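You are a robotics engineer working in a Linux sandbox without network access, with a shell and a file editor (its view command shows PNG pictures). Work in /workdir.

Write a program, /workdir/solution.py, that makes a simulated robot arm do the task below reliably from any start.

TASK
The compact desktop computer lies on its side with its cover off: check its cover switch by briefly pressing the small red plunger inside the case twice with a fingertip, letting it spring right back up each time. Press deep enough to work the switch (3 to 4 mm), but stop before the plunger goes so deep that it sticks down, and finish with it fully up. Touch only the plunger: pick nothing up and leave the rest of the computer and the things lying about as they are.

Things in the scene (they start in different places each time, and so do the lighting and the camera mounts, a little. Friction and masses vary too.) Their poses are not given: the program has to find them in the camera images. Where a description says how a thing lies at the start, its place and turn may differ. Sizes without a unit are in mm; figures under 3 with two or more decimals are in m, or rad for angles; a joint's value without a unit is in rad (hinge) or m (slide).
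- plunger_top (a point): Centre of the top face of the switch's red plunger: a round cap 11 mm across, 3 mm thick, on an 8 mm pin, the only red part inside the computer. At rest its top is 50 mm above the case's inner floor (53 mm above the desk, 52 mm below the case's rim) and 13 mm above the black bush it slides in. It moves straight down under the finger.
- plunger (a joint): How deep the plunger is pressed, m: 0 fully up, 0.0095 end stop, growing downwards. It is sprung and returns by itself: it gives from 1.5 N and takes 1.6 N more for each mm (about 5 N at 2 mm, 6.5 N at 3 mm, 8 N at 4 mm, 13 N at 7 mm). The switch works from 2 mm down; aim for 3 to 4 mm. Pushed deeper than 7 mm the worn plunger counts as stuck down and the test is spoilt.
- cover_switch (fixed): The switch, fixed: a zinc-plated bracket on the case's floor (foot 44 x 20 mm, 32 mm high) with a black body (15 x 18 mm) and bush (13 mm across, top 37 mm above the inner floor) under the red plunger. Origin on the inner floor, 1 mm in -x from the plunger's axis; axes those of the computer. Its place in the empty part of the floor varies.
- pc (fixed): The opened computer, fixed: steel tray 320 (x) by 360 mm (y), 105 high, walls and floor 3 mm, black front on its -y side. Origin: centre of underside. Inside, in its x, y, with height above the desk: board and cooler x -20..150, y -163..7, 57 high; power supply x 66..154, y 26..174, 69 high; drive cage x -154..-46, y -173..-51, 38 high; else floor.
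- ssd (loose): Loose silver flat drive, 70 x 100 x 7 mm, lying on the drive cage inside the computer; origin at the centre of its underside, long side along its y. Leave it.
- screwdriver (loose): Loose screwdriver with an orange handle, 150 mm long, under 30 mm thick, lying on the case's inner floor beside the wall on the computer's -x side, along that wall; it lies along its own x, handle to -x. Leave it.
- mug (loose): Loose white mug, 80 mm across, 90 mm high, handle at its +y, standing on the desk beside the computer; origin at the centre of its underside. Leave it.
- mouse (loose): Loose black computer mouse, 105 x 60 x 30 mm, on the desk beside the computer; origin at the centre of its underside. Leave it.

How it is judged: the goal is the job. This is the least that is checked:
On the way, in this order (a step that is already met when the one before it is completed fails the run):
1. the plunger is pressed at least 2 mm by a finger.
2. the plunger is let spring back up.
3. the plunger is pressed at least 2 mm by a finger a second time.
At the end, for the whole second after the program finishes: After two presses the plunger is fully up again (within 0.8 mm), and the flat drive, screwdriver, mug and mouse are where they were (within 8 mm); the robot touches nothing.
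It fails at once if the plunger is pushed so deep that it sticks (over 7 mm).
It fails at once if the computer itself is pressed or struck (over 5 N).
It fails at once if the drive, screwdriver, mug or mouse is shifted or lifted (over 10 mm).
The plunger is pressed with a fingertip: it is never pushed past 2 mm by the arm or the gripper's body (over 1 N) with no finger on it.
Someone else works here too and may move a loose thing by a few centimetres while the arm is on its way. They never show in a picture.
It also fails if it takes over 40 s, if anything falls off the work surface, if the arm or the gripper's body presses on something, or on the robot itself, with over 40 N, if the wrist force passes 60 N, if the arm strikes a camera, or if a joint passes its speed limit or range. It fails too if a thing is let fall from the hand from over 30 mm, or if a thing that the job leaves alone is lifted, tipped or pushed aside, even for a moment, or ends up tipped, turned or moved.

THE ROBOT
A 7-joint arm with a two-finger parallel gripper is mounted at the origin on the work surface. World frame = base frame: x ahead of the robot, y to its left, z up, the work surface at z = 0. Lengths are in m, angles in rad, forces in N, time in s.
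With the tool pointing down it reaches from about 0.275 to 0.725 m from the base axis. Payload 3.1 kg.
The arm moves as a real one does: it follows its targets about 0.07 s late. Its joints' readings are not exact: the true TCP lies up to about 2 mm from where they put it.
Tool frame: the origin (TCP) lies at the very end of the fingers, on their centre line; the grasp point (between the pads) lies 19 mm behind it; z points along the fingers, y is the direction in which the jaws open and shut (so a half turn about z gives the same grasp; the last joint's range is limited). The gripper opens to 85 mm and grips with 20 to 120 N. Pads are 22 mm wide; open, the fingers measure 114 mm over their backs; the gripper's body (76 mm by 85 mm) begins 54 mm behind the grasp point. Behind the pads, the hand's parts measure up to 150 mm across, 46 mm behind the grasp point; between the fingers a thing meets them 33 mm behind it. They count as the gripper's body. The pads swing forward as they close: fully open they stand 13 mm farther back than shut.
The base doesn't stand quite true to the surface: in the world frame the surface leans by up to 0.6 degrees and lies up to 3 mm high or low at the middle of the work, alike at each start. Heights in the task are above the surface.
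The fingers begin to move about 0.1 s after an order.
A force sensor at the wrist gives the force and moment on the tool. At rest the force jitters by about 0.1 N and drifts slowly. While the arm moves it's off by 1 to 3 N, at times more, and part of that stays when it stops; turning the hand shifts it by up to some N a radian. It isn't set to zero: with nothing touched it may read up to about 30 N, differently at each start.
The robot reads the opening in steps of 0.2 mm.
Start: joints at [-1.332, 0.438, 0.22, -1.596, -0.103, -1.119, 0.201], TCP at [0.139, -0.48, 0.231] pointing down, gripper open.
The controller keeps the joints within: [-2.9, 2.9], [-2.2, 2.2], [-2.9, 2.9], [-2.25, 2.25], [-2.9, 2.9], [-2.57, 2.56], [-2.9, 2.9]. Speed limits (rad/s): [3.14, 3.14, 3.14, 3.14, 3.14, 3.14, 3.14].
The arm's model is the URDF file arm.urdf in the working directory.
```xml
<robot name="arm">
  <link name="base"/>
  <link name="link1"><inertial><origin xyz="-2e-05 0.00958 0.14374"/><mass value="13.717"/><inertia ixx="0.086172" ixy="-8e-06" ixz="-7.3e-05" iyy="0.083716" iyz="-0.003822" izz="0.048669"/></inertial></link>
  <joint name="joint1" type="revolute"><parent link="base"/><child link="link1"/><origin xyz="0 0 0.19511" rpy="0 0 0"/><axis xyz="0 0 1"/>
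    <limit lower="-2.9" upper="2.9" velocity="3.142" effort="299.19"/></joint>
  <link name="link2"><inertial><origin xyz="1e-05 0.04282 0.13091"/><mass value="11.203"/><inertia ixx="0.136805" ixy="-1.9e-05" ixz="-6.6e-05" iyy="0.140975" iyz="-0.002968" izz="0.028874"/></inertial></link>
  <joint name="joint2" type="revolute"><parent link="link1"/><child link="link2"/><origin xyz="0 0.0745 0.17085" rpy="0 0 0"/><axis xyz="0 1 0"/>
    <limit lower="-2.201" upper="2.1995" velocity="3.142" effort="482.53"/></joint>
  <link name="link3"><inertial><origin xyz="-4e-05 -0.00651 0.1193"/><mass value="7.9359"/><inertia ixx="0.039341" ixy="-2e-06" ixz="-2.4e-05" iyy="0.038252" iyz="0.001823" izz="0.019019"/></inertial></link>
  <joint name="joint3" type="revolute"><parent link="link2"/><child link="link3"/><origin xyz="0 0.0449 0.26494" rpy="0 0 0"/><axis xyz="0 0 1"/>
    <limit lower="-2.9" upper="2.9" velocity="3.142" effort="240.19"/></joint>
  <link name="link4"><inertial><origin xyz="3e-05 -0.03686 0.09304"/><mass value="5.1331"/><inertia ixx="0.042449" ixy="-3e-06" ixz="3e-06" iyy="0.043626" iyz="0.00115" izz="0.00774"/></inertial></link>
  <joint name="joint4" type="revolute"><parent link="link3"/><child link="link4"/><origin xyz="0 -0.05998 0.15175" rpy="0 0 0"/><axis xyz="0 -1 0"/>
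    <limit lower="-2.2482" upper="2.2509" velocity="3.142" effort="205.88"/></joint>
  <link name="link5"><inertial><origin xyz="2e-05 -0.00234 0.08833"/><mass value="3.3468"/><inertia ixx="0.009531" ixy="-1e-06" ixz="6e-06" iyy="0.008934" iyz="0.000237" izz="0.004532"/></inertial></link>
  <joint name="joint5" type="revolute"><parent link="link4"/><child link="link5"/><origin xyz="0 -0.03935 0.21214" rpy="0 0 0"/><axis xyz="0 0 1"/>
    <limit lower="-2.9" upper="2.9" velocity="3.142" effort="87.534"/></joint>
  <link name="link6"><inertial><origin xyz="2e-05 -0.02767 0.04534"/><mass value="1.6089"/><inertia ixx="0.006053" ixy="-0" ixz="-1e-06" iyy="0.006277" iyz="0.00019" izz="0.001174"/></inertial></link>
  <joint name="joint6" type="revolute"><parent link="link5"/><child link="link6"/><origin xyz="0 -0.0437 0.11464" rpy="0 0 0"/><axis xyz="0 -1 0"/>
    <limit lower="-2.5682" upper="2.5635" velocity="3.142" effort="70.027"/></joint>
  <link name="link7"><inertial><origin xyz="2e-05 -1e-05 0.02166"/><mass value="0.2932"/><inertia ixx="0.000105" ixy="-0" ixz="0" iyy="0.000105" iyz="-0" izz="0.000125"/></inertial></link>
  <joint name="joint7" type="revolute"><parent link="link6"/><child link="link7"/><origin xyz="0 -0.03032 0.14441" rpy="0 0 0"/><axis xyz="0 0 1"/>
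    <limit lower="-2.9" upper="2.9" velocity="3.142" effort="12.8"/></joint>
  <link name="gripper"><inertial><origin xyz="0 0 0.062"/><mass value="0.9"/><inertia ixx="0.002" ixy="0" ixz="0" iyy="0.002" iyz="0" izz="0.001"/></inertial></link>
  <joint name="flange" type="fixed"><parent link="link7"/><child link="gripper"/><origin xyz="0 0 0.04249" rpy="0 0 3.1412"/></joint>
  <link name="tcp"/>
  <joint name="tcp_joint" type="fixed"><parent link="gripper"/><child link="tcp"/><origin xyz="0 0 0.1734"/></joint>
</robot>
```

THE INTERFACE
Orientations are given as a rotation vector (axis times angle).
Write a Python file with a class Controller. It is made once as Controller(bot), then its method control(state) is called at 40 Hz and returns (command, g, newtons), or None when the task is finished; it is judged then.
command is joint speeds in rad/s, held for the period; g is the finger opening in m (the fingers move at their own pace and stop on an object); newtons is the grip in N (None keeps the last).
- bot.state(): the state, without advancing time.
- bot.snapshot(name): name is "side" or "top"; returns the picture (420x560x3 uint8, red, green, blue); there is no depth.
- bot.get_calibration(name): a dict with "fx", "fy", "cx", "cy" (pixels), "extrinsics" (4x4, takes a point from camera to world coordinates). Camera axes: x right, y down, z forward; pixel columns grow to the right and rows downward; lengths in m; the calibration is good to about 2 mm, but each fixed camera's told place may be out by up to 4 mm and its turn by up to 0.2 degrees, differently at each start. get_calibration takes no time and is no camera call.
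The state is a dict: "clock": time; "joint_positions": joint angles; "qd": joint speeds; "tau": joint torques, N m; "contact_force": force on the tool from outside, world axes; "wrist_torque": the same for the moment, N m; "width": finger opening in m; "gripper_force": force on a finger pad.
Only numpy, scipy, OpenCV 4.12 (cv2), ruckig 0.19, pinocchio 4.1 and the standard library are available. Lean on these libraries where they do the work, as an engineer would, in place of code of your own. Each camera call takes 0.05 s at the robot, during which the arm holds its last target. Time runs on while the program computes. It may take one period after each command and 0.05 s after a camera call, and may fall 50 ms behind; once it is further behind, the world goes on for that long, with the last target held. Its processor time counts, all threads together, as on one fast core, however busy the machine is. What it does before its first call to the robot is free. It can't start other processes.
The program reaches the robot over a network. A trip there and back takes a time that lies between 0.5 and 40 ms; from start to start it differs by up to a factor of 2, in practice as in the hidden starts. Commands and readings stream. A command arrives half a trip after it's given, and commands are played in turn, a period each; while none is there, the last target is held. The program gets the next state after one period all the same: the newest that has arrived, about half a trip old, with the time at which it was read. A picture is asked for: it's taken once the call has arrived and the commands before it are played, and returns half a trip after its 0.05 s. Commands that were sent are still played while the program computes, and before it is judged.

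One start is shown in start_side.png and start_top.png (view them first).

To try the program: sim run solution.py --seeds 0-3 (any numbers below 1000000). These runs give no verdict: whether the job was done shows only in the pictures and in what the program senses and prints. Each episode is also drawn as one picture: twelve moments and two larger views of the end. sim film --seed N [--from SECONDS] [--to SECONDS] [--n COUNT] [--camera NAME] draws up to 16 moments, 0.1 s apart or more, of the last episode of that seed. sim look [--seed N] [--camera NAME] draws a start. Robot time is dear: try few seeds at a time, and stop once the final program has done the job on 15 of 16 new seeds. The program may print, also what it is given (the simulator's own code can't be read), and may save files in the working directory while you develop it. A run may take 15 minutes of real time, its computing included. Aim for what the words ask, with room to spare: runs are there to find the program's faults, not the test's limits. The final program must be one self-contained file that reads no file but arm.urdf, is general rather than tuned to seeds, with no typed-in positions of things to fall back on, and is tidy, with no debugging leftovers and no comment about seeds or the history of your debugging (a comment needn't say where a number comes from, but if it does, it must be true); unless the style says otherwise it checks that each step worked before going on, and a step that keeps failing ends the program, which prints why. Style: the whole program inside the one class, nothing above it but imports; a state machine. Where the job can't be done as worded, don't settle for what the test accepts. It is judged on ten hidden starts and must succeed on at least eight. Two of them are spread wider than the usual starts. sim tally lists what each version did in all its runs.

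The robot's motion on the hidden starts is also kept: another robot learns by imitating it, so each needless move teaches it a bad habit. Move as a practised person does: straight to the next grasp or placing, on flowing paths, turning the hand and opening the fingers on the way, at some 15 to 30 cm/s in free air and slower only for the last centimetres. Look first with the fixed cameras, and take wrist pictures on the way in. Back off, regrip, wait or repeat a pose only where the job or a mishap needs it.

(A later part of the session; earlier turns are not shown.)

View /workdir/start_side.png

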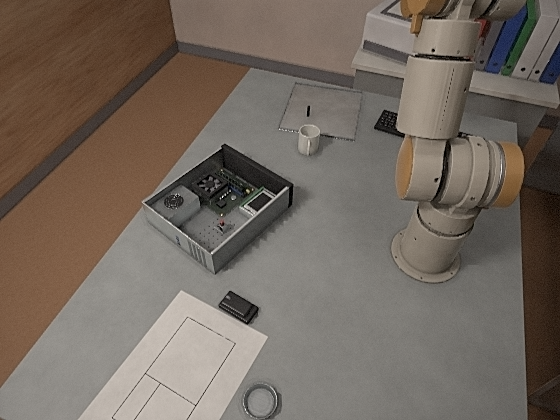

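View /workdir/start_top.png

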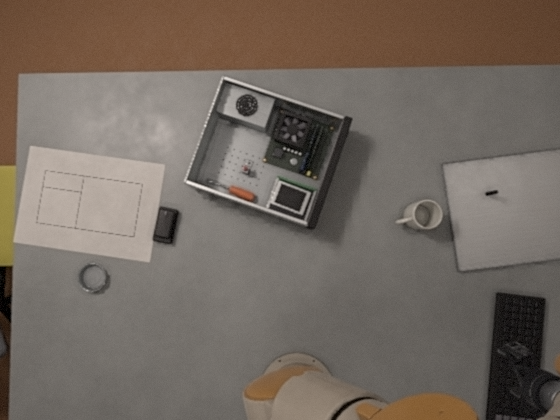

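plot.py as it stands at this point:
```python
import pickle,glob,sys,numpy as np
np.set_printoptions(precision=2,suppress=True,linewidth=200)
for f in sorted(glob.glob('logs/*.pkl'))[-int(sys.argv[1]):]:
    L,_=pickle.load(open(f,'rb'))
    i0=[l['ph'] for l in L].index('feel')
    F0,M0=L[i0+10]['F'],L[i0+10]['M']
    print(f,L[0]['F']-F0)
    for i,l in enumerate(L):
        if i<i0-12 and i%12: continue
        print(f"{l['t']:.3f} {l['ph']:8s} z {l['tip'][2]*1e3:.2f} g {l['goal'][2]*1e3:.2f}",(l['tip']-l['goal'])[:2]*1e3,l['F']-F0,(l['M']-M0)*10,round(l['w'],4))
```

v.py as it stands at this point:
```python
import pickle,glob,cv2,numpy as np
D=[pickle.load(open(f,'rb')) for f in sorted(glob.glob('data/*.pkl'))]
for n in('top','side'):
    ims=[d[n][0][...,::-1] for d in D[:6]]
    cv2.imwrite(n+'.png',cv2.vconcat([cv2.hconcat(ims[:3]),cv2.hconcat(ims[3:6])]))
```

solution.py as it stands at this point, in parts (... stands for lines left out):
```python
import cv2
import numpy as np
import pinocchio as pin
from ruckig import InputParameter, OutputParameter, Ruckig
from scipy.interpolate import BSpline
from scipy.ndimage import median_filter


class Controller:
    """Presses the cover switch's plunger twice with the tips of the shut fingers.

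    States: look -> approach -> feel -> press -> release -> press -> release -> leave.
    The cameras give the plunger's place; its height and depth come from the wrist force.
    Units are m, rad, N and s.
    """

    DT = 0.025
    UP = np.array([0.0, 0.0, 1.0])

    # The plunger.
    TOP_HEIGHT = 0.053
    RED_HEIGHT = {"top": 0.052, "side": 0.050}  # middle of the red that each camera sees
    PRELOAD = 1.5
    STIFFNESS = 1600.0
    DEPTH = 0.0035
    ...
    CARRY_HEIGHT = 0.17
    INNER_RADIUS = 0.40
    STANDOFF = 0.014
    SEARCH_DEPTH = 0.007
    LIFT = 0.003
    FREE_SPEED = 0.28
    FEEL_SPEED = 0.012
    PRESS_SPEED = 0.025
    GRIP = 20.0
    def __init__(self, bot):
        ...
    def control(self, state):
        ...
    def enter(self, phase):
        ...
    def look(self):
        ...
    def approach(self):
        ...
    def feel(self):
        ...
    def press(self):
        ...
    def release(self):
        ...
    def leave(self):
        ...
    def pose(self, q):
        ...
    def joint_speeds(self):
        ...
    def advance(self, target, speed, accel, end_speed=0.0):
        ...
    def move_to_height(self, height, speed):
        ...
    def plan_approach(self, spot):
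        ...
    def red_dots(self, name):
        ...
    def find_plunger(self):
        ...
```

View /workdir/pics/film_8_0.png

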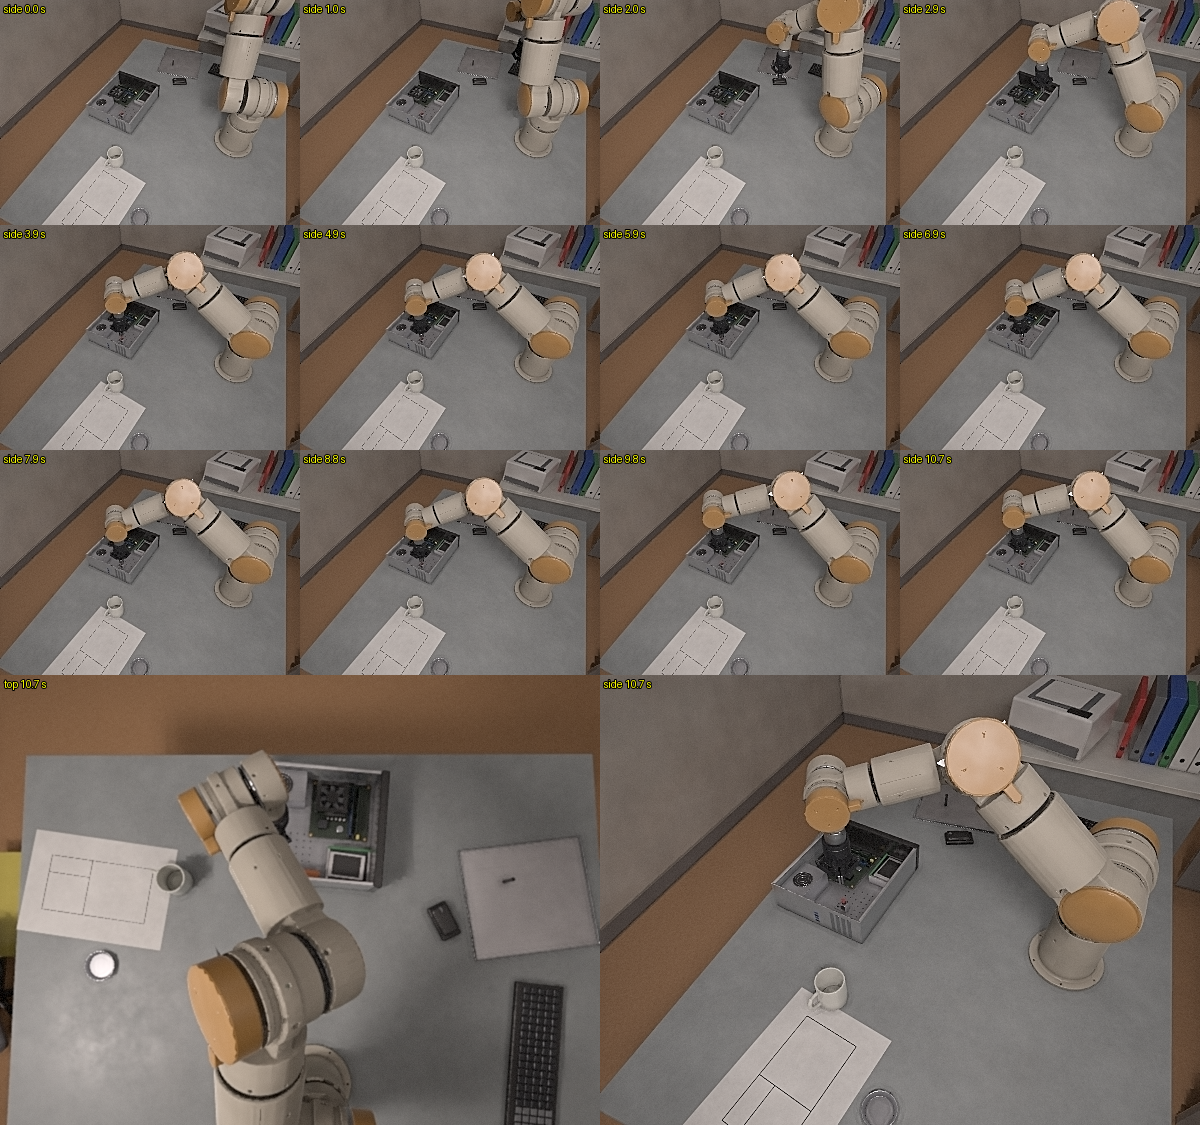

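```bash
cd /workdir; python -c "import matplotlib; print(matplotlib.__version__)"; cat > pj.py <<'E'
import pickle,glob,sys,numpy as np,cv2
def panel(t,ys,title,W=800,H=150):
    im=np.full((H,W,3),255,np.uint8);lo=min(y.min() for y in ys);hi=max(y.max() for y in ys)+1e-9
    for s in np.arange(np.ceil(t[0]*2)/2,t[-1],.5):
        x=int((s-t[0])/(t[-1]-t[0])*W);cv2.line(im,(x,0),(x,H),(225,225,225))
    if lo<0<hi: y=int(H-5-(0-lo)/(hi-lo)*(H-10));cv2.line(im,(0,y),(W,y),(200,200,200))
    for y,c in zip(ys,[(0,0,220),(0,150,0),(220,0,0),(0,0,0)]):
        cv2.polylines(im,[np.c_[(t-t[0])/(t[-1]-t[0])*W,H-5-(y-lo)/(hi-lo)*(H-10)].astype(np.int32)],False,c,1,16)
    cv2.putText(im,f'{title} [{lo:.2f},{hi:.2f}]',(5,14),0,.45,(0,0,0));im[-1]=0;im[:,-1]=0
    return im
cols=[]
for f in sorted(glob.glob('logs/*.pkl'))[-int(sys.argv[1]):]:
    L,_=pickle.load(open(f,'rb'))
    ph=[l['ph'] for l in L];i0=ph.index('feel');i1=ph.index('leave')+6
    g=lambda k:np.array([l[k] for l in L[i0:i1]])
    t=g('t');q=g('q');qc=g('qc')
    P=[panel(t,[(qc[:,j]-qc[0,j])*1e3,(q[:,j]-qc[0,j])*1e3],f'j{j+1}',H=115) for j in range(6)]
    P.append(panel(t,[g('goal')[:,2]*1e3,g('tip')[:,2]*1e3],'z'))
    P.append(panel(t,list((g('tip')-g('goal'))[:,:2].T*1e3),'xy',H=100))
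    F=g('F');P.append(panel(t,list((F-np.median(F[8:20],0)).T),'F'))
    cols.append(cv2.vconcat(P))
cv2.imwrite('z.png',cv2.hconcat(cols))
E
python pj.py 2
```

View /workdir/z.png

```text
Traceback (most recent call last):
  File "<string>", line 1, in <module>
    import matplotlib; print(matplotlib.__version__)
    ^^^^^^^^^^^^^^^^^
ModuleNotFoundError: No module named 'matplotlib'
```

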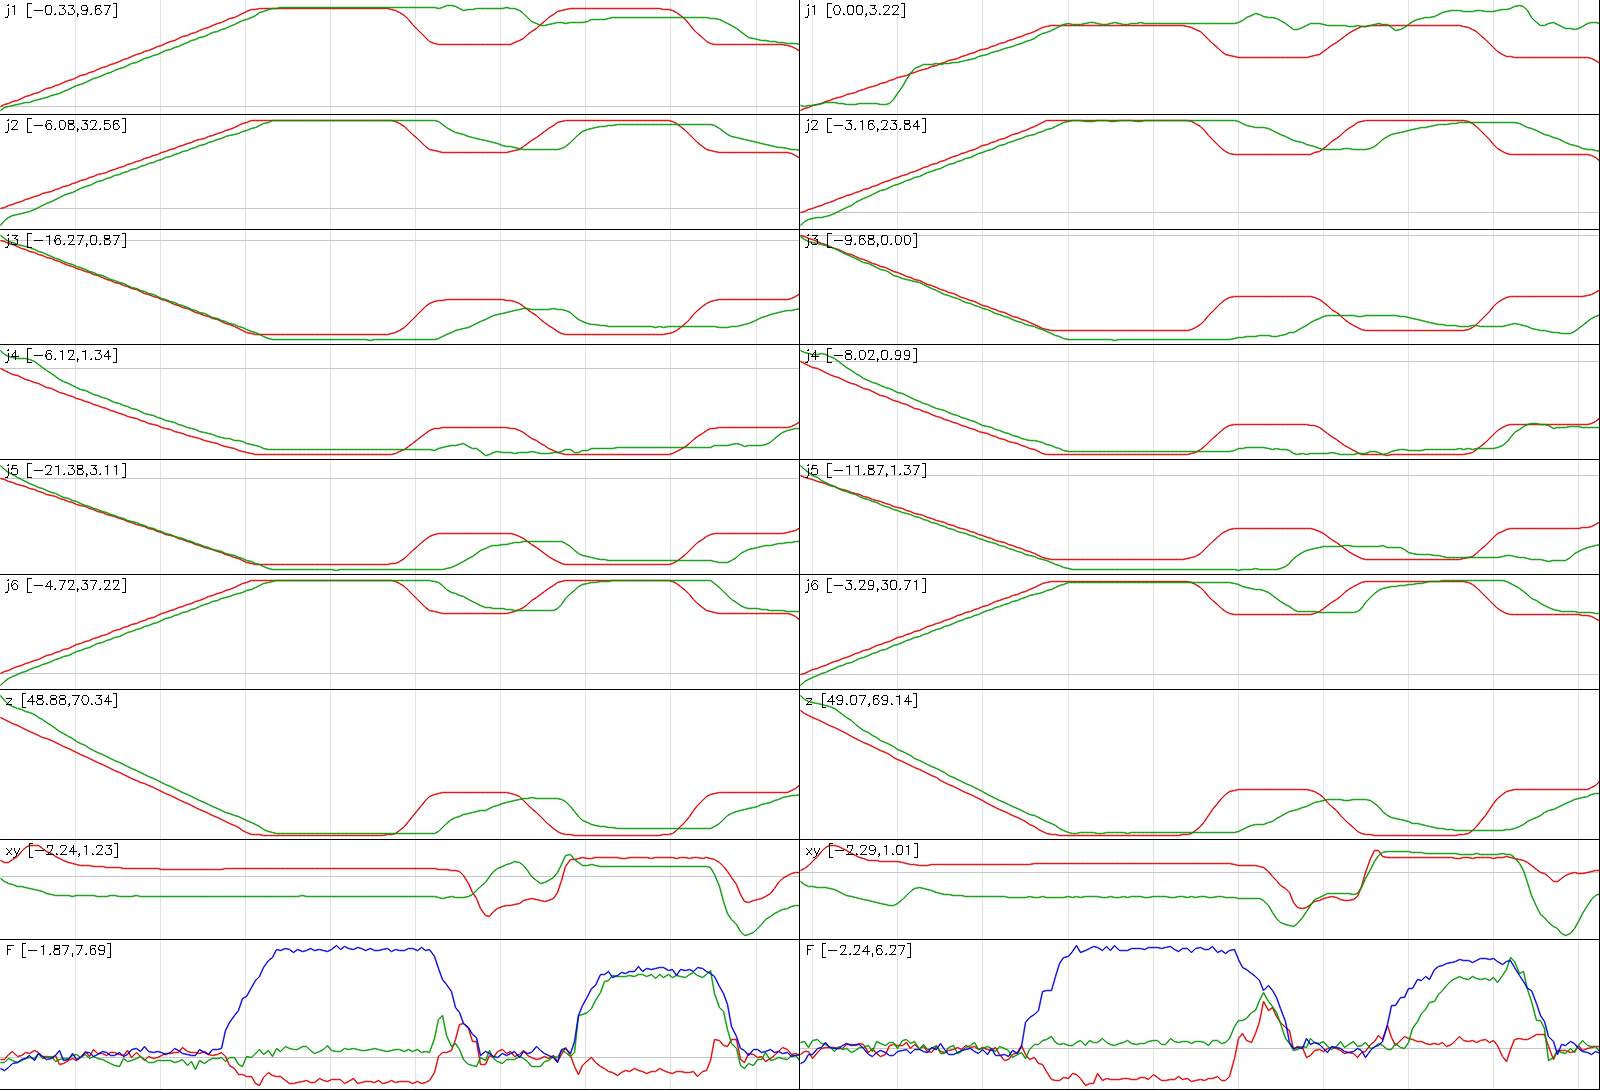

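```bash
cd /workdir; cat > solution.py <<'E'
import cv2
import numpy as np
import pinocchio as pin
from ruckig import InputParameter, OutputParameter, Ruckig
from scipy.interpolate import BSpline


class Controller:
    """Presses the cover switch's plunger twice with the tips of the shut fingers.

    States: look -> approach -> press -> release -> press -> release -> leave.
    The cameras give the plunger's place; the wrist force gives its height and depth.
    Units are m, rad, N and s.
    """

    DT = 0.025
    UP = np.array([0.0, 0.0, 1.0])

    # The plunger
    TOP_HEIGHT = 0.053
    PRELOAD = 1.5
    STIFFNESS = 1600.0
    PRESSES = 2
    AIM_DEPTH = 0.0037      # commanded; the arm gives a little under load
    ENOUGH_DEPTH = 0.0031   # measured; the arm runs on a little after this
    MAX_LOAD = 10.0

    # The cameras
    RED_HEIGHT = {"top": 0.052, "side": 0.050}  # middle of the red that each one sees
    VIEW_WEIGHT = {"top": 1.0, "side": 0.6}
    MAX_LOOKS = 3

    # The motion
    CARRY_HEIGHT = 0.17
    EXIT_HEIGHT = 0.13
    INNER_RADIUS = 0.40          # the way over keeps about this far from the base
    UPRIGHT_REACH = (0.36, 0.72)  # outside these radii the hand leans
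    HAND_LENGTH = 0.36           # wrist to fingertips
    STANDOFF = 0.012             # the slow stroke starts this far above the expected top
    SEARCH_DEPTH = 0.007         # and gives up this far below it, short of the bush
    SIDESTEPS = (0.009, -0.009)  # along the jaws' axis, tried after a miss
    LIFT = 0.008
    FREE_SPEED = 0.28
    FEEL_SPEED = 0.015
    PRESS_SPEED = 0.022
    MAX_JOINT_SPEED = 2.0
    GRIP = 20.0
    ROLL = 2                     # the upper arm's roll joint is scheduled, the others solved for
    SOLVED = [0, 1, 3, 4, 5, 6]

    def __init__(self, bot):
        self.bot = bot
        self.model = pin.buildModelFromUrdf("arm.urdf")
        self.data = self.model.createData()
        self.tcp = self.model.getFrameId("tcp")
        self.otg = Ruckig(1, self.DT)
        self.motion = InputParameter(1)
        self.step = OutputParameter(1)
        self.phase = self.look
        self.q = None
        self.top = None
        self.looks = 0
        self.misses = 0
        self.presses = 0

    def control(self, state):
        joints = np.array(state["joint_positions"])
        self.clock = state["clock"]
        self.width = state["width"]
        self.force = state["contact_force"][2]
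        self.tip = self.pose(joints).translation
        if self.q is None:
            self.q = joints
            self.goal = self.pose(joints)
            self.roll = joints[self.ROLL]
        self.phase()
        if self.phase is None:
            return None
        return self.joint_speeds(), 0.0, self.GRIP

    def enter(self, phase):
        self.phase = phase
        self.since = self.clock
        self.samples = []
        self.creep = 0.0

    def give_up(self, why):
        print(f"Stopped after {self.presses} of {self.PRESSES} presses: {why}.")
        self.enter(self.leave if self.goal.translation[2] < self.EXIT_HEIGHT else None)

    # States

    def look(self):
        """Find the plunger and plan one sweep from here down to just above it."""
        self.looks += 1
        self.spot = self.find_plunger()
        if self.spot is None:
            if self.looks >= self.MAX_LOOKS:
                self.give_up("no red plunger in the pictures")
            return
        here = self.goal.translation
        above = np.r_[self.spot, self.CARRY_HEIGHT]
        middle = (here + above) / 2
        middle[:2] *= max(1.0, self.INNER_RADIUS / np.linalg.norm(middle[:2]))
        end = np.r_[self.spot, self.TOP_HEIGHT + self.STANDOFF]
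        self.follow([here, middle, (middle + 2 * above) / 3, above, (above + 2 * end) / 3, end],
                    self.pressing_rotation())

    def approach(self):
        """Run along the path, turning the hand and bringing the elbow into the arm's plane."""
        length = self.lengths[-1]
        done = self.advance(length, self.FREE_SPEED, 0.4, self.FEEL_SPEED)
        s = self.motion.current_position[0]
        share = min(s / (0.8 * length), 1.0)
        share = share**2 * (3 - 2 * share)
        self.goal.translation = self.path(np.interp(s, self.lengths, self.knots)) - max(s - length, 0) * self.UP
        self.goal.rotation = pin.exp3(share * self.turn) @ self.first_rotation
        self.roll = (1 - share) * self.first_roll
        if not done:
            return
        self.restart_motion(self.goal.translation[2], -self.FEEL_SPEED)
        if self.width > 0.003:
            self.give_up("the fingers did not shut")
        elif np.linalg.norm(self.tip[:2] - self.goal.translation[:2]) > 0.006:
            self.give_up("the arm did not arrive over the plunger")
        else:
            self.enter(self.press)

    def press(self):
        """Go straight down until the spring shows that the plunger is deep enough."""
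        top, load = self.fit_spring()
        depth = top - self.tip[2]
        touching = depth > 0 and load > self.PRELOAD
        if touching:
            target = top - self.AIM_DEPTH
        elif self.top is not None:
            target = self.top - self.AIM_DEPTH
        else:
            target = self.TOP_HEIGHT - self.SEARCH_DEPTH
        speed = self.FEEL_SPEED if self.top is None else self.PRESS_SPEED
        self.move_to_height(target - self.creep, speed, 0.5)
        if self.goal.translation[2] < target + 0.0002:
            # Joint friction can hold the arm short of its target.
            self.creep = min(self.creep + 0.002 * self.DT, 0.001)

        if load > self.MAX_LOAD:
            self.give_up("the fingertip met something stiffer than the plunger")
        elif touching and depth >= self.ENOUGH_DEPTH:
            self.top = top
            self.presses += 1
            self.enter(self.release)
        elif not touching and self.tip[2] < target + 0.0005:
            self.try_beside()
        elif self.clock - self.since > 4.0:
            self.give_up("the plunger did not go down")

    def release(self):
        """Lift off, and check that the plunger followed the fingertip back up."""
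        last = self.presses == self.PRESSES
        self.move_to_height(self.EXIT_HEIGHT if last else self.top + self.LIFT, self.FREE_SPEED, 0.6)
        self.samples.append((self.tip[2], self.force))
        if self.tip[2] > self.top + 0.003:
            top, _ = self.fit_spring()
            print(f"Press {self.presses}: {(self.top - min(z for z, _ in self.samples)) * 1e3:.1f} mm deep, back {(top-self.top)*1e3:.2f}")
            if top < self.top - 0.0015:
                self.give_up("the plunger did not spring back")
            else:
                self.enter(self.leave if last else self.press)
        elif self.clock - self.since > 2.0:
            self.give_up("the arm did not lift off the plunger")

    def leave(self):
        """Rise clear of the case."""
        if self.move_to_height(self.EXIT_HEIGHT, self.FREE_SPEED, 0.6):
            self.enter(None)

    def try_beside(self):
        """After a miss, hop sideways in the direction in which the fingertips are narrow."""
        if self.misses == len(self.SIDESTEPS):
            self.give_up("the fingertip kept missing the plunger")
            return
        here = self.goal.translation
        spot = self.spot + self.SIDESTEPS[self.misses] * self.goal.rotation[:2, 1]
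        self.misses += 1
        self.top = None
        low = self.TOP_HEIGHT + self.STANDOFF
        high = low + self.STANDOFF
        self.follow([here, np.r_[here[:2], low], np.r_[here[:2], high], np.r_[spot, high], np.r_[spot, low]],
                    self.goal.rotation)

    # Force

    def fit_spring(self):
        """Fit the plunger's spring law to this stroke's heights and forces.

        The sensor's offset is fitted too. Returns the height of the plunger's top (not above
        the fingertip if nothing is touched) and the present load.
        """
        self.samples.append((self.tip[2], self.force))
        heights, forces = np.array(self.samples).T
        near = heights < heights.min() + 0.008
        tops = heights.min() + np.arange(0.0, 0.007, 0.00005)
        tops = tops[tops <= heights.max()]
        depths = tops[:, None] - heights[near]
        offsets = forces[near] - (depths > 0) * (self.PRELOAD + self.STIFFNESS * depths)
        best = np.argmin(offsets.var(axis=1))
        return tops[best], self.force - offsets[best].mean()

    # Motion

    def pose(self, q):
        pin.framesForwardKinematics(self.model, self.data, q)
        return self.data.oMf[self.tcp].copy()

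    def joint_speeds(self):
        """Speeds that take the commanded joints to the goal pose in one period."""
        q = self.q.copy()
        q[self.ROLL] = self.roll
        for _ in range(3):
            now = self.pose(q)
            error = np.r_[self.goal.translation - now.translation, pin.log3(self.goal.rotation @ now.rotation.T)]
            jac = pin.computeFrameJacobian(self.model, self.data, q, self.tcp, pin.LOCAL_WORLD_ALIGNED)
            jac = jac[:, self.SOLVED]
            q[self.SOLVED] += jac.T @ np.linalg.solve(jac @ jac.T + 1e-4 * np.eye(6), error)
        q = np.clip(q, self.model.lowerPositionLimit + 0.02, self.model.upperPositionLimit - 0.02)
        speeds = (q - self.q) / self.DT
        speeds /= max(1.0, np.abs(speeds).max() / self.MAX_JOINT_SPEED)
        self.q = self.q + speeds * self.DT
        return speeds

    def restart_motion(self, position, velocity):
        self.motion.current_position = [position]
        self.motion.current_velocity = [velocity]
        self.motion.current_acceleration = [0.0]

    def advance(self, target, speed, accel, end_speed=0.0):
        """One period of a jerk-limited motion in one coordinate; True once it has arrived."""
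        motion = self.motion
        motion.target_position, motion.target_velocity = [target], [end_speed]
        motion.max_velocity, motion.max_acceleration, motion.max_jerk = [speed], [accel], [10 * accel]
        self.otg.update(motion, self.step)
        self.step.pass_to_input(motion)
        return self.step.time >= self.step.trajectory.duration

    def move_to_height(self, height, speed, accel):
        done = self.advance(height, speed, accel)
        self.goal.translation = np.r_[self.goal.translation[:2], self.motion.current_position]
        return done

    def follow(self, points, rotation):
        """Start an approach along the cubic spline with these control points."""
        spans = len(points) - 3
        self.path = BSpline(np.r_[0, 0, 0, np.linspace(0, 1, spans + 1), 1, 1, 1], np.array(points), 3)
        self.knots = np.linspace(0, 1, 1500)
        steps = np.linalg.norm(np.diff(self.path(self.knots), axis=0), axis=1)
        self.lengths = np.r_[0, np.cumsum(steps)]
        self.first_rotation = self.goal.rotation.copy()
        self.first_roll = self.roll
        self.turn = pin.log3(rotation @ self.first_rotation.T)
        self.restart_motion(0.0, 0.0)
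        self.enter(self.approach)

    def pressing_rotation(self):
        """Hand down, the pads' width along the side camera's sight, where the place is least sure."""
        sight = np.r_[self.spot - np.asarray(self.bot.get_calibration("side")["extrinsics"])[:2, 3], 0.0]
        sight *= np.copysign(1 / np.linalg.norm(sight), sight @ self.goal.rotation[:, 0])
        down = np.column_stack([sight, np.cross(sight, self.UP), -self.UP])
        radius = np.linalg.norm(self.spot)
        lean = (radius - np.clip(radius, *self.UPRIGHT_REACH)) / self.HAND_LENGTH
        return pin.exp3(lean * np.cross(np.r_[self.spot / radius, 0.0], self.UP)) @ down

    # Vision

    def find_plunger(self):
        """The plunger's x and y from both cameras, or from the top one if the rim hides it."""
        tops, sides = self.red_dots("top"), self.red_dots("side")
        pairs = [(a, b) for a in tops for b in sides if np.linalg.norm(a["place"] - b["place"]) < 0.025]
        if pairs:
            dots = max(pairs, key=lambda pair: pair[0]["strength"] + pair[1]["strength"])
            return np.linalg.solve(sum(dot["weight"] for dot in dots),
                                   sum(dot["weight"] @ dot["place"] for dot in dots))
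        clear = [dot for dot in tops if dot["strength"] > 13]
        return clear[0]["place"] if len(clear) == 1 else None

    def red_dots(self, name):
        """Small, round, red (not orange) spots within reach, placed at the plunger's height."""
        cal = self.bot.get_calibration(name)
        camera = np.asarray(cal["extrinsics"])
        image = cv2.GaussianBlur(self.bot.snapshot(name).astype(np.float32), (0, 0), 1.0)
        red = image[..., 0] - image[..., 1]
        yellow = image[..., 1] - image[..., 2]
        contrast = red - cv2.blur(red, (15, 15))
        peaks = (contrast > 6) & (contrast == cv2.dilate(contrast, np.ones((7, 7))))
        rows, cols = np.mgrid[-7:8, -7:8]
        radius = np.hypot(rows, cols)
        ring = (radius > 5.5) & (radius < 7.5)
        dots = []
        for v, u in np.argwhere(peaks[7:-7, 7:-7]) + 7:
            window = np.s_[v - 7:v + 8, u - 7:u + 8]
            patch = red[window] - np.median(red[window][ring])
            strength = patch[7, 7]
            tint = yellow[v, u] - np.median(yellow[window][ring])
            if strength < 9 or abs(tint) > 0.3 * strength or np.percentile(patch[ring], 80) > 0.35 * strength:
                continue
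            core = np.maximum(patch - 0.35 * strength, 0) * (radius < 4.5)
            x, y = u + np.average(cols, weights=core), v + np.average(rows, weights=core)
            ray = camera[:3, :3] @ [(x - cal["cx"]) / cal["fx"], (y - cal["cy"]) / cal["fy"], 1.0]
            ray /= np.linalg.norm(ray)
            place = camera[:2, 3] + ray[:2] * (self.RED_HEIGHT[name] - camera[2, 3]) / ray[2]
            if place[0] > 0 and 0.27 < np.linalg.norm(place) < 0.80:
                weight = self.VIEW_WEIGHT[name] * (np.eye(2) - np.outer(ray[:2], ray[:2]))
                dots.append({"strength": strength, "place": place, "weight": weight})
        return dots
E
sed -i "s/ph.index('feel')/ph.index('press')/" pj.py; sed -i "s/index('feel')/index('press')/" plot.py
cat > kin.py <<'E'
import numpy as np,pickle,glob
from solution import Controller
np.set_printoptions(precision=2,suppress=True,linewidth=200)
d=pickle.load(open(sorted(glob.glob('data/*.pkl'))[0],'rb'))
class B: get_calibration=staticmethod(lambda n:d['c'+n])
for r in (.3,.36,.45,.6,.72,.78):
  for az in (-.7,0,.7):
    c=Controller(B);c.find_plunger=lambda:r*np.array([np.cos(az),np.sin(az)])
    q=d['st']['joint_positions'].copy();H=[q]*4;t=0;vm=0;em=0;j=0
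    while 1:
        z=c.pose(H[-4]).translation[2];dp=.0525-z
        o=c.control(dict(clock=t,width=0,joint_positions=H[-4],contact_force=[0,0,7+(dp>0)*(1.5+1600*dp)+np.random.randn()*.3]))
        if o is None:break
        H.append(H[-1]+o[0]*.025);t+=.025;vm=max(vm,abs(o[0]).max());em=max(em,np.linalg.norm(c.pose(H[-1]).translation-c.goal.translation))
    print(r,az,round(t,2),round(vm,2),round(em*1e3,2),H[-1])
E
python kin.py | paste - - -; cat solution.py logtail.py > dev.py; sim run dev.py --seeds 2-3; python pj.py 2
```

View /workdir/z.png

```text
Press 1: 3.8 mm deep, back -0.07	Press 2: 3.7 mm deep, back -0.10	0.3 -0.7 5.2 0.82 0.0 [-0.55  0.4   0.   -2.1   0.03 -0.8   0.96]
Press 1: 3.8 mm deep, back 0.07	Press 2: 3.8 mm deep, back 0.02	0.3 0 5.93 0.92 0.0 [ 0.15  0.4   0.   -2.1   0.03 -0.8   1.57]
Press 1: 3.7 mm deep, back 0.13	Press 2: 3.8 mm deep, back -0.18	0.3 0.7 6.65 1.07 0.0 [ 0.85  0.4   0.   -2.1   0.03 -0.8   2.34]
Press 1: 3.8 mm deep, back 0.21	Press 2: 3.8 mm deep, back 0.21	0.36 -0.7 5.15 0.91 0.0 [-0.55  0.39  0.   -2.1  -0.   -0.65  0.94]
Press 1: 3.8 mm deep, back 0.18	Press 2: 3.7 mm deep, back 0.11	0.36 0 6.0 0.91 0.0 [ 0.15  0.39  0.   -2.1  -0.   -0.65  1.53]
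Press 1: 3.8 mm deep, back 0.25	Press 2: 3.8 mm deep, back 0.12	0.36 0.7 6.78 0.99 0.0 [ 0.85  0.39  0.   -2.1  -0.   -0.65  2.29]
Press 1: 3.8 mm deep, back 0.13	Press 2: 3.8 mm deep, back 0.03	0.45 -0.7 5.18 0.84 0.0 [-0.58  0.55  0.   -1.81 -0.   -0.78  0.86]
Press 1: 3.8 mm deep, back 0.01	Press 2: 3.7 mm deep, back 0.41	0.45 0 6.13 0.85 0.0 [ 0.12  0.55  0.   -1.81 -0.   -0.78  1.4 ]
Press 1: 3.8 mm deep, back 0.12	Press 2: 3.7 mm deep, back 0.21	0.45 0.7 7.0 0.9 0.0 [ 0.82  0.55  0.   -1.81 -0.   -0.78  2.13]
Press 1: 3.8 mm deep, back 0.09	Press 2: 3.7 mm deep, back 0.32	0.6 -0.7 5.35 0.69 0.0 [-0.61  0.84  0.   -1.23 -0.   -1.08  0.75]
Press 1: 3.8 mm deep, back 0.18	Press 2: 3.8 mm deep, back -0.12	0.6 0 6.5 0.76 0.0 [ 0.09  0.84  0.   -1.23 -0.   -1.08  1.22]
Press 1: 3.7 mm deep, back 0.07	Press 2: 3.8 mm deep, back -0.24	0.6 0.7 7.4 0.89 0.0 [ 0.79  0.84  0.   -1.23 -0.   -1.08  1.85]
Press 1: 3.8 mm deep, back 0.09	Press 2: 3.7 mm deep, back 0.31	0.72 -0.7 5.63 1.54 0.0 [-0.62  1.22  0.   -0.4  -0.   -1.52  0.68]
Press 1: 3.9 mm deep, back 0.03	Press 2: 3.8 mm deep, back 0.08	0.72 0 6.75 1.44 0.0 [ 0.08  1.22  0.   -0.4  -0.   -1.52  1.1 ]
Press 1: 3.7 mm deep, back 0.09	Press 2: 3.7 mm deep, back -0.08	0.72 0.7 7.78 1.5 0.0 [ 0.78  1.22  0.   -0.4  -0.   -1.52  1.61]
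Press 1: 3.8 mm deep, back -0.02	Press 2: 3.9 mm deep, back -0.06	0.78 -0.7 5.75 1.54 0.0 [-0.63  1.23  0.   -0.41 -0.01 -1.34  0.66]
Press 1: 3.8 mm deep, back -0.24	Press 2: 3.9 mm deep, back -0.02	0.78 0 6.93 1.46 0.0 [ 0.07  1.23  0.   -0.41 -0.01 -1.34  1.05]
Press 1: 3.7 mm deep, back -0.03	Press 2: 3.7 mm deep, back 0.15	0.78 0.7 7.95 1.54 0.0 [ 0.77  1.23  0.   -0.41 -0.01 -1.34  1.51]
seed 2: ran (11.49 s)
  peaks (forces smoothed over 0.04 s; joint_speed as a share of its limit): {'wrist_N': 6.98, 'joint_speed': 0.26}
  printed:
    Press 1: 3.3 mm deep, back -0.20
    Stopped after 1 of 2 presses: the plunger did not go down.
seed 3: ran (8.27 s)
  peaks (forces smoothed over 0.04 s; joint_speed as a share of its limit): {'wrist_N': 7.55, 'joint_speed': 0.24}
  printed:
    Press 1: 3.4 mm deep, back 0.46
    Press 2: 3.3 mm deep, back 0.43
seed 2 drawn, picture: /workdir/pics/film_10_2.png
seed 3 drawn, picture: /workdir/pics/film_10_3.png
2 run
```

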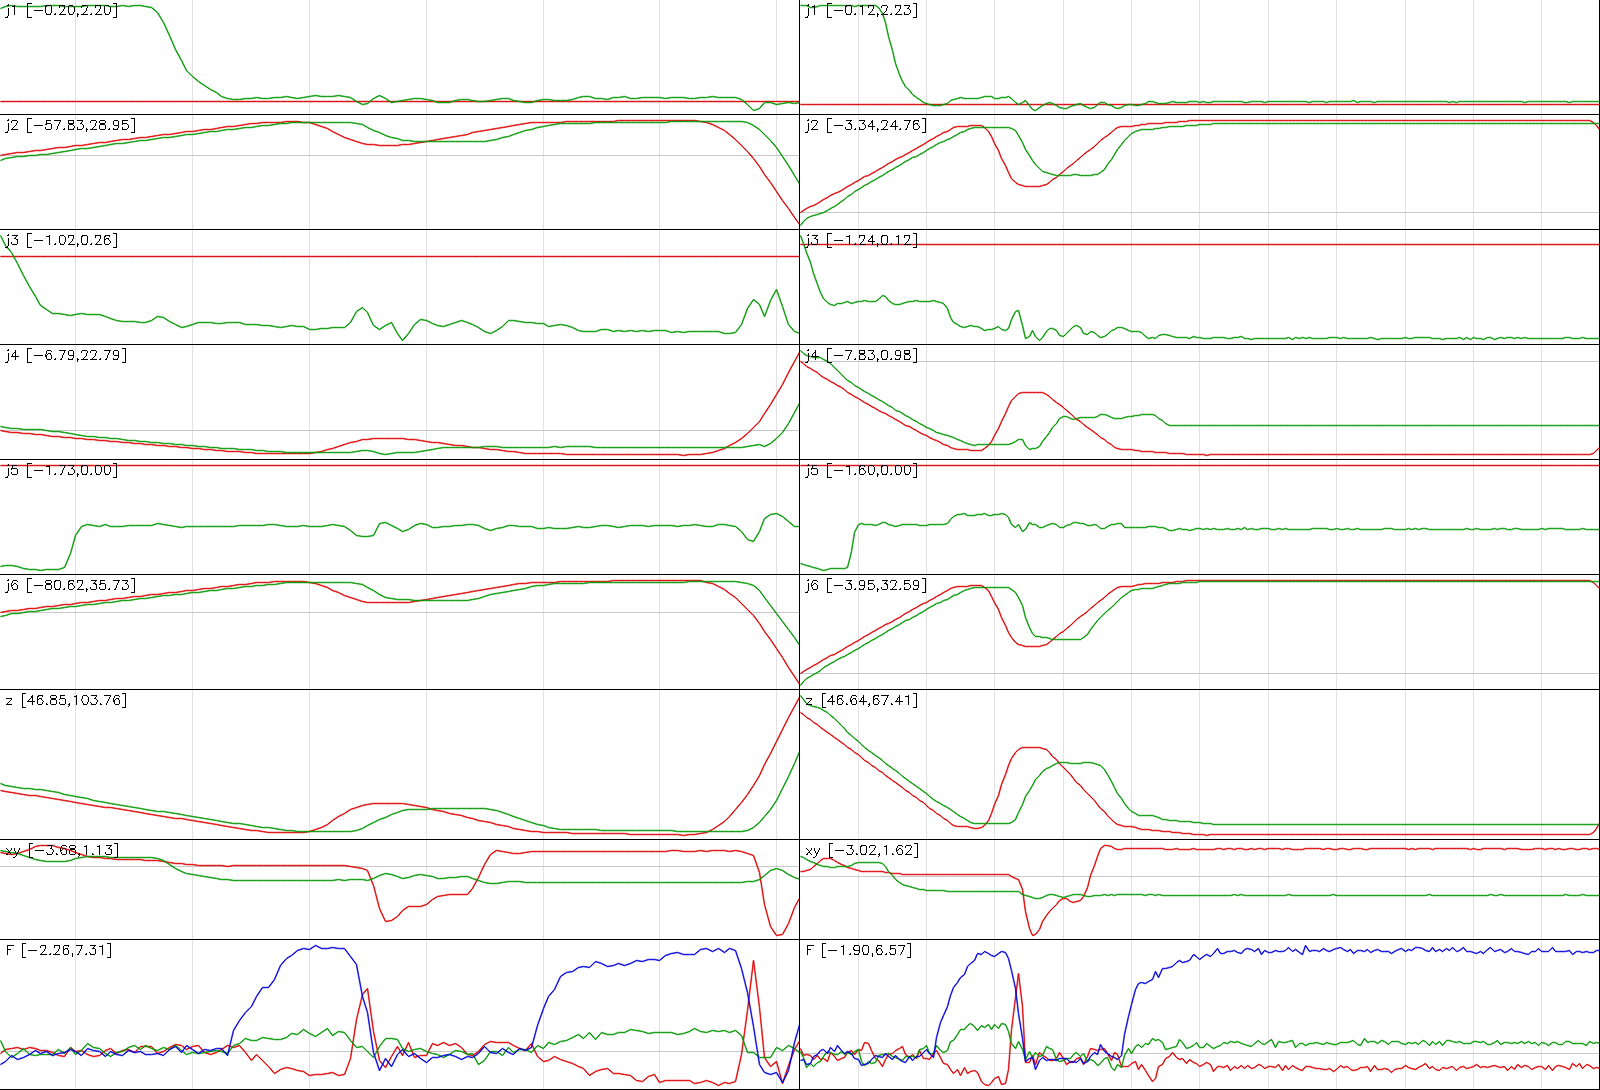

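```bash
cd /workdir; python - <<'E'
s=open('solution.py').read()
def rep(a,b):
    global s
    assert s.count(a)==1,a
    s=s.replace(a,b)
rep('import cv2\n','from collections import deque\n\nimport cv2\n')
rep('''    AIM_DEPTH = 0.0037      # commanded; the arm gives a little under load
    ENOUGH_DEPTH = 0.0031   # measured; the arm runs on a little after this
''','''    AIM_DEPTH = 0.0035
    ENOUGH_DEPTH = 0.0030  # the release is ordered here; the arm runs on a little
''')
rep('''    MAX_JOINT_SPEED''' + ''' = 2.0
''','''    LAG_PERIODS = 5              # from giving a command to reading its result
    MAX_SHORTFALL = 0.002        # most that is added to a stroke to overcome joint friction
    MAX_JOINT_SPEED = 2.0
''')
rep('(0.36, 0.72)','(0.36, 0.70)')
rep('        self.creep = 0.0\n','')
rep('        self.q = None\n','        self.sent_heights = deque(maxlen=self.LAG_PERIODS)\n        self.q = None\n')
rep('''            return None
        return self.joint''','''            return None
        self.sent_heights.append(self.goal.translation[2])
        return self.joint''')
rep('''            target = top - self.AIM_DEPTH
''','''            shortfall = np.clip(self.tip[2] - self.sent_heights[0], 0.0, self.MAX_SHORTFALL)
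            target = top - self.AIM_DEPTH - shortfall
''')
rep('''target - self.creep, speed, 0.5)
        if self.goal.translation[2] < target + 0.0002:
            # Joint friction can hold the arm short of its target.
            self.creep = min(self.creep + 0.002 * self.DT, 0.001)
''','''target, speed, 0.5)
''')
rep('''        elif not touching and self.tip[2] < target + 0.0005:''','''        elif not touching and self.sent_heights[0] < target + 0.0001:''')
open('solution.py','w').write(s)
E
cat solution.py logtail.py > dev.py; sim run dev.py --seeds 2-5; python pj.py 4; python -c "
import cv2;a=cv2.imread('z.png')[690:];cv2.imwrite('z.png',cv2.vconcat([a[:,:1600],a[:,1600:]]))"
```

View /workdir/z.png

```text
seed 2: ran (8.39 s)
  peaks (forces smoothed over 0.04 s; joint_speed as a share of its limit): {'wrist_N': 7.6, 'joint_speed': 0.26}
  printed:
    Press 1: 3.3 mm deep, back -0.16
    Press 2: 3.8 mm deep, back 1.01
seed 3: ran (7.94 s)
  peaks (forces smoothed over 0.04 s; joint_speed as a share of its limit): {'wrist_N': 7.57, 'joint_speed': 0.24}
  printed:
    Press 1: 3.2 mm deep, back 0.47
    Press 2: 3.4 mm deep, back 0.97
seed 4: ran (8.47 s)
  peaks (forces smoothed over 0.04 s; joint_speed as a share of its limit): {'wrist_N': 7.52, 'joint_speed': 0.26}
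  printed:
    Press 1: 3.5 mm deep, back -0.37
    Press 2: 3.4 mm deep, back 0.57
seed 5: ran (8.34 s)
  peaks (forces smoothed over 0.04 s; joint_speed as a share of its limit): {'wrist_N': 8.26, 'joint_speed': 0.27}
  printed:
    Press 1: 3.4 mm deep, back 0.13
    Press 2: 3.2 mm deep, back 1.44
seed 2 drawn, picture: /workdir/pics/film_14_2.png
seed 3 drawn, picture: /workdir/pics/film_14_3.png
seed 4 drawn, picture: /workdir/pics/film_14_4.png
seed 5 drawn, picture: /workdir/pics/film_14_5.png
4 run
```

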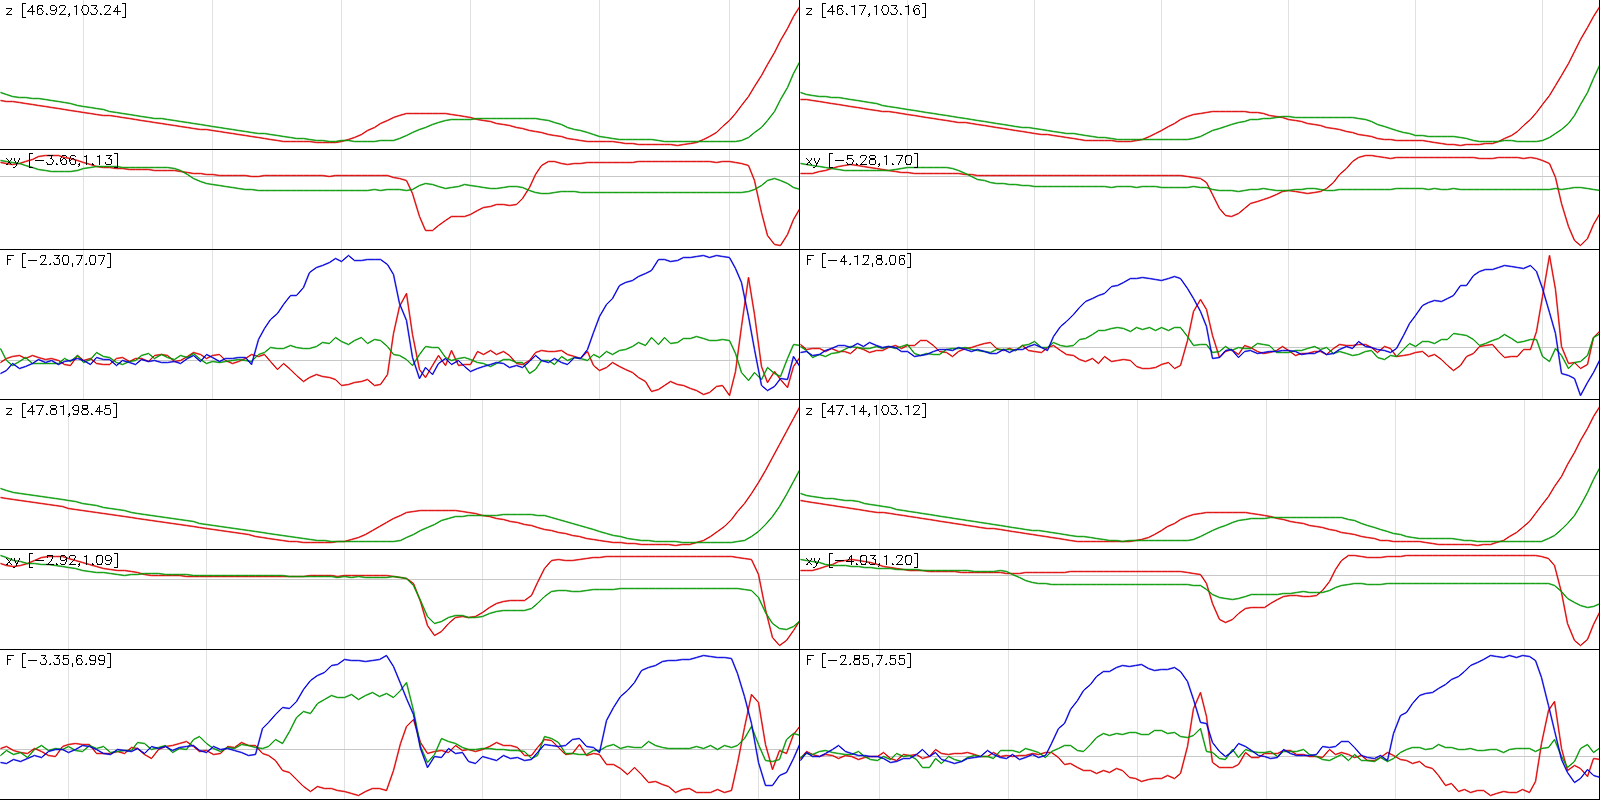

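```bash
cd /workdir; cp solution.py v3.py; python - <<'E'
s=open('solution.py').read()
def rep(a,b):
    global s
    assert s.count(a)==1,a
    s=s.replace(a,b)
rep('''    MAX_JOINT_SPEED = 2.0
''','''    SHOULDER_LEAD = 0.005        # rising, the shoulder's friction would drag the fingertip sideways
    MAX_JOINT_SPEED = 2.0
''')
rep('''    ROLL = 2 ''','''    SHOULDER = 1
    ROLL = 2 ''')
rep('        self.top = None\n        self.looks','        self.lead = 0.0\n        self.top = None\n        self.looks')
rep('''        q = np.clip(q, self''','''        rising = self.phase in (self.release, self.leave)
        self.lead += 0.5 * (rising * self.SHOULDER_LEAD - self.lead)
        q[self.SHOULDER] -= self.lead
        q = np.clip(q, self''')
open('solution.py','w').write(s)
E
cat solution.py logtail.py > dev.py; sim run dev.py --seeds 2-5; python pj.py 4; python -c "
import cv2;a=cv2.imread('z.png')[690:];cv2.imwrite('z.png',cv2.vconcat([a[:,:1600],a[:,1600:]]))"
```

View /workdir/z.png

```text
seed 2: ran (8.17 s)
  peaks (forces smoothed over 0.04 s; joint_speed as a share of its limit): {'wrist_N': 7.68, 'joint_speed': 0.26}
  printed:
    Press 1: 3.3 mm deep, back 0.15
    Press 2: 3.1 mm deep, back 0.75
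seed 3: ran (7.69 s)
  peaks (forces smoothed over 0.04 s; joint_speed as a share of its limit): {'wrist_N': 7.43, 'joint_speed': 0.24}
  printed:
    Press 1: 3.2 mm deep, back 0.48
    Press 2: 3.2 mm deep, back 0.42
seed 4: ran (8.39 s)
  peaks (forces smoothed over 0.04 s; joint_speed as a share of its limit): {'wrist_N': 8.75, 'joint_speed': 0.26}
  printed:
    Press 1: 3.5 mm deep, back -0.47
    Press 2: 3.2 mm deep, back 0.99
seed 5: ran (8.14 s)
  peaks (forces smoothed over 0.04 s; joint_speed as a share of its limit): {'wrist_N': 8.23, 'joint_speed': 0.27}
  printed:
    Press 1: 3.4 mm deep, back 0.03
    Press 2: 3.4 mm deep, back 0.38
seed 2 drawn, picture: /workdir/pics/film_18_2.png
seed 3 drawn, picture: /workdir/pics/film_18_3.png
seed 4 drawn, picture: /workdir/pics/film_18_4.png
seed 5 drawn, picture: /workdir/pics/film_18_5.png
4 run
```

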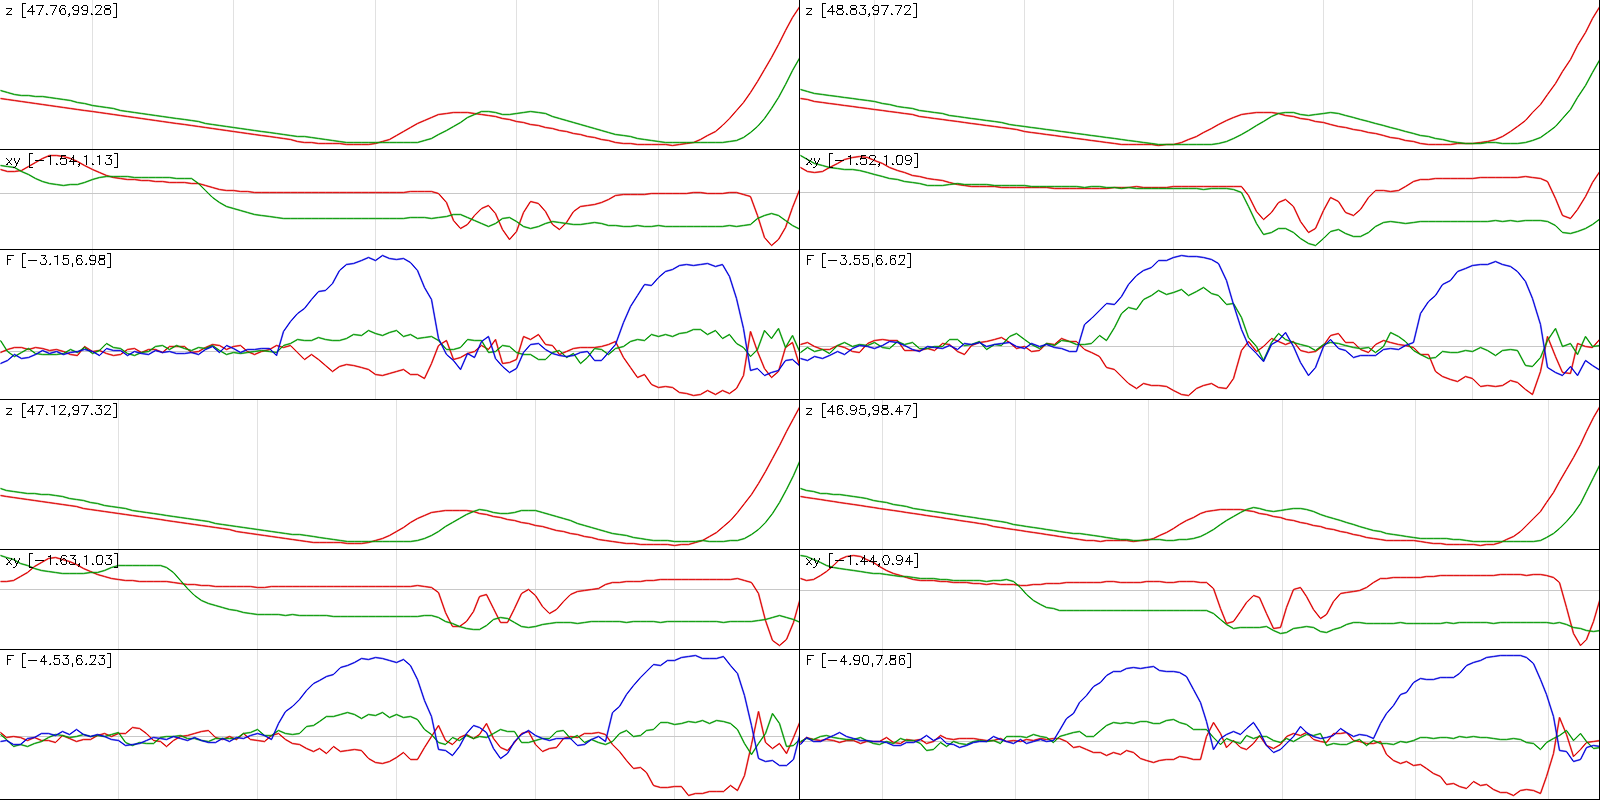

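```bash
cd /workdir; cat > cen.py <<'E'
import pickle,glob,sys,numpy as np
np.set_printoptions(precision=1,suppress=True,linewidth=200)
for f in sorted(glob.glob('logs/*.pkl'))[-int(sys.argv[1]):]:
    L,_=pickle.load(open(f,'rb'))
    ph=[l['ph'] for l in L];i1=ph.index('release');g=lambda k:np.array([l[k] for l in L])
    F=g('F');M=g('M');R=L[i1]['R'];s=slice(i1-26,i1-16)
    F=(F-F[s].mean(0))@R;M=(M-M[s].mean(0))@R
    m=(F[:,2]<-3)&(np.arange(len(F))>i1-15)&(g('tip')[:,2]<.054);F=F[m];M=M[m];Z=0*F[:,0]
    A=np.r_[np.c_[Z,F[:,2],-F[:,1]],np.c_[-F[:,2],Z,F[:,0]]]
    print(L[i1]['goal']*1e3,np.linalg.lstsq(A,np.r_[M[:,0],M[:,1]])[0]*1e3)
E
python cen.py 12
python - <<'E'
s=open('solution.py').read()
def rep(a,b):
    global s
    assert s.count(a)==1,a
    s=s.replace(a,b)
rep('AIM_DEPTH = 0.0035','AIM_DEPTH = 0.0037');rep('ENOUGH_DEPTH = 0.0030','ENOUGH_DEPTH = 0.0032')
rep('SEARCH_DEPTH = 0.007','SEARCH_DEPTH = 0.008')
rep('self.lead += 0.5 *','self.lead += 0.35 *')
rep('''        self.samples.append((self.tip[2], self.force))
        if self.tip''','''        if self.tip''')
rep('''        self.samples.append((self.tip[2], self.force))
        heights''','''        heights''')
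rep('''        self.force = state["contact_force"][2]
        self.tip = self.pose(joints).translation
''','''        self.tip = self.pose(joints).translation
        self.samples.append((self.tip[2], state["contact_force"][2]))
''')
rep('self.force - offsets','forces[-1] - offsets')
rep('        self.phase = self.look\n','        self.phase = self.look\n        self.samples = []  # fingertip height and upward force since the state began\n')
rep('''            print(f"Press {self.presses}: {(self.top - min(z for z, _ in self.samples)) * 1e3:.1f} mm deep, back {(top-self.top)*1e3:.2f}")
''','')
rep('''            else:
                self.enter(self.leave if last''','''            else:
                depth = self.top - min(height for height, _ in self.samples)
                print(f"Press {self.presses}: {depth * 1000:.1f} mm deep, and the plunger sprang back.")
                self.enter(self.leave if last''')
open('solution.py','w').write(s)
E
cat solution.py logtail.py > dev.py; cat dev.py - > miss.py <<'E'
    def find_plunger(s):
        p=super().find_plunger()
        return p+0.017*np.array([0.93,0.36])
    def try_beside(s):
        print('miss at',s.clock,s.tip); super().try_beside()
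E
sim run miss.py --seeds 6-7; python cen.py 2
```

```text
[550.1  74.   48.9] [0. 0. 0.]
[685.5  96.8  49.1] [0. 0. 0.]
[ 559.2 -115.7   47.8] [ -4.2  -3.7 220.7]
[647.2 -44.   47.7] [-10.5   3.2 191.8]
[ 559.2 -115.7   48. ] [ -5.7  -4.5 217.3]
[647.2 -44.   47.8] [-13.6   6.5 192.4]
[461.3 158.7  48.9] [ -8.6  -0.2 198.2]
[568.2  69.1  48.5] [ -0.6   5.3 197.3]
[ 559.2 -115.7   48. ] [  1.6 -15.3 246.1]
[461.3 158.7  48.9] [ -9.5   2.7 192.4]
[647.2 -44.   47.8] [-18.1  14.  181.3]
[568.2  69.1  48.5] [ -2.2  11.2 191.9]
seed 6: ran (8.91 s)
  peaks (forces smoothed over 0.04 s; joint_speed as a share of its limit): {'wrist_N': 7.86, 'joint_speed': 0.27}
  printed:
    Press 1: 3.9 mm deep, and the plunger sprang back.
    Press 2: 3.5 mm deep, and the plunger sprang back.
seed 7: ran (11.22 s)
  peaks (forces smoothed over 0.04 s; joint_speed as a share of its limit): {'wrist_N': 7.73, 'joint_speed': 0.37}
  printed:
    miss at 5.7 [0.66782358 0.18649541 0.04511732]
    Press 1: 3.6 mm deep, and the plunger sprang back.
    Press 2: 3.7 mm deep, and the plunger sprang back.
seed 6 drawn, picture: /workdir/pics/film_20_6.png
seed 7 drawn, picture: /workdir/pics/film_20_7.png
2 run
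[500.  133.7  41.9] [ -7.1  13.8 185.8]
[660.3 181.9  47.5] [-19.3  25.9 153.2]
```

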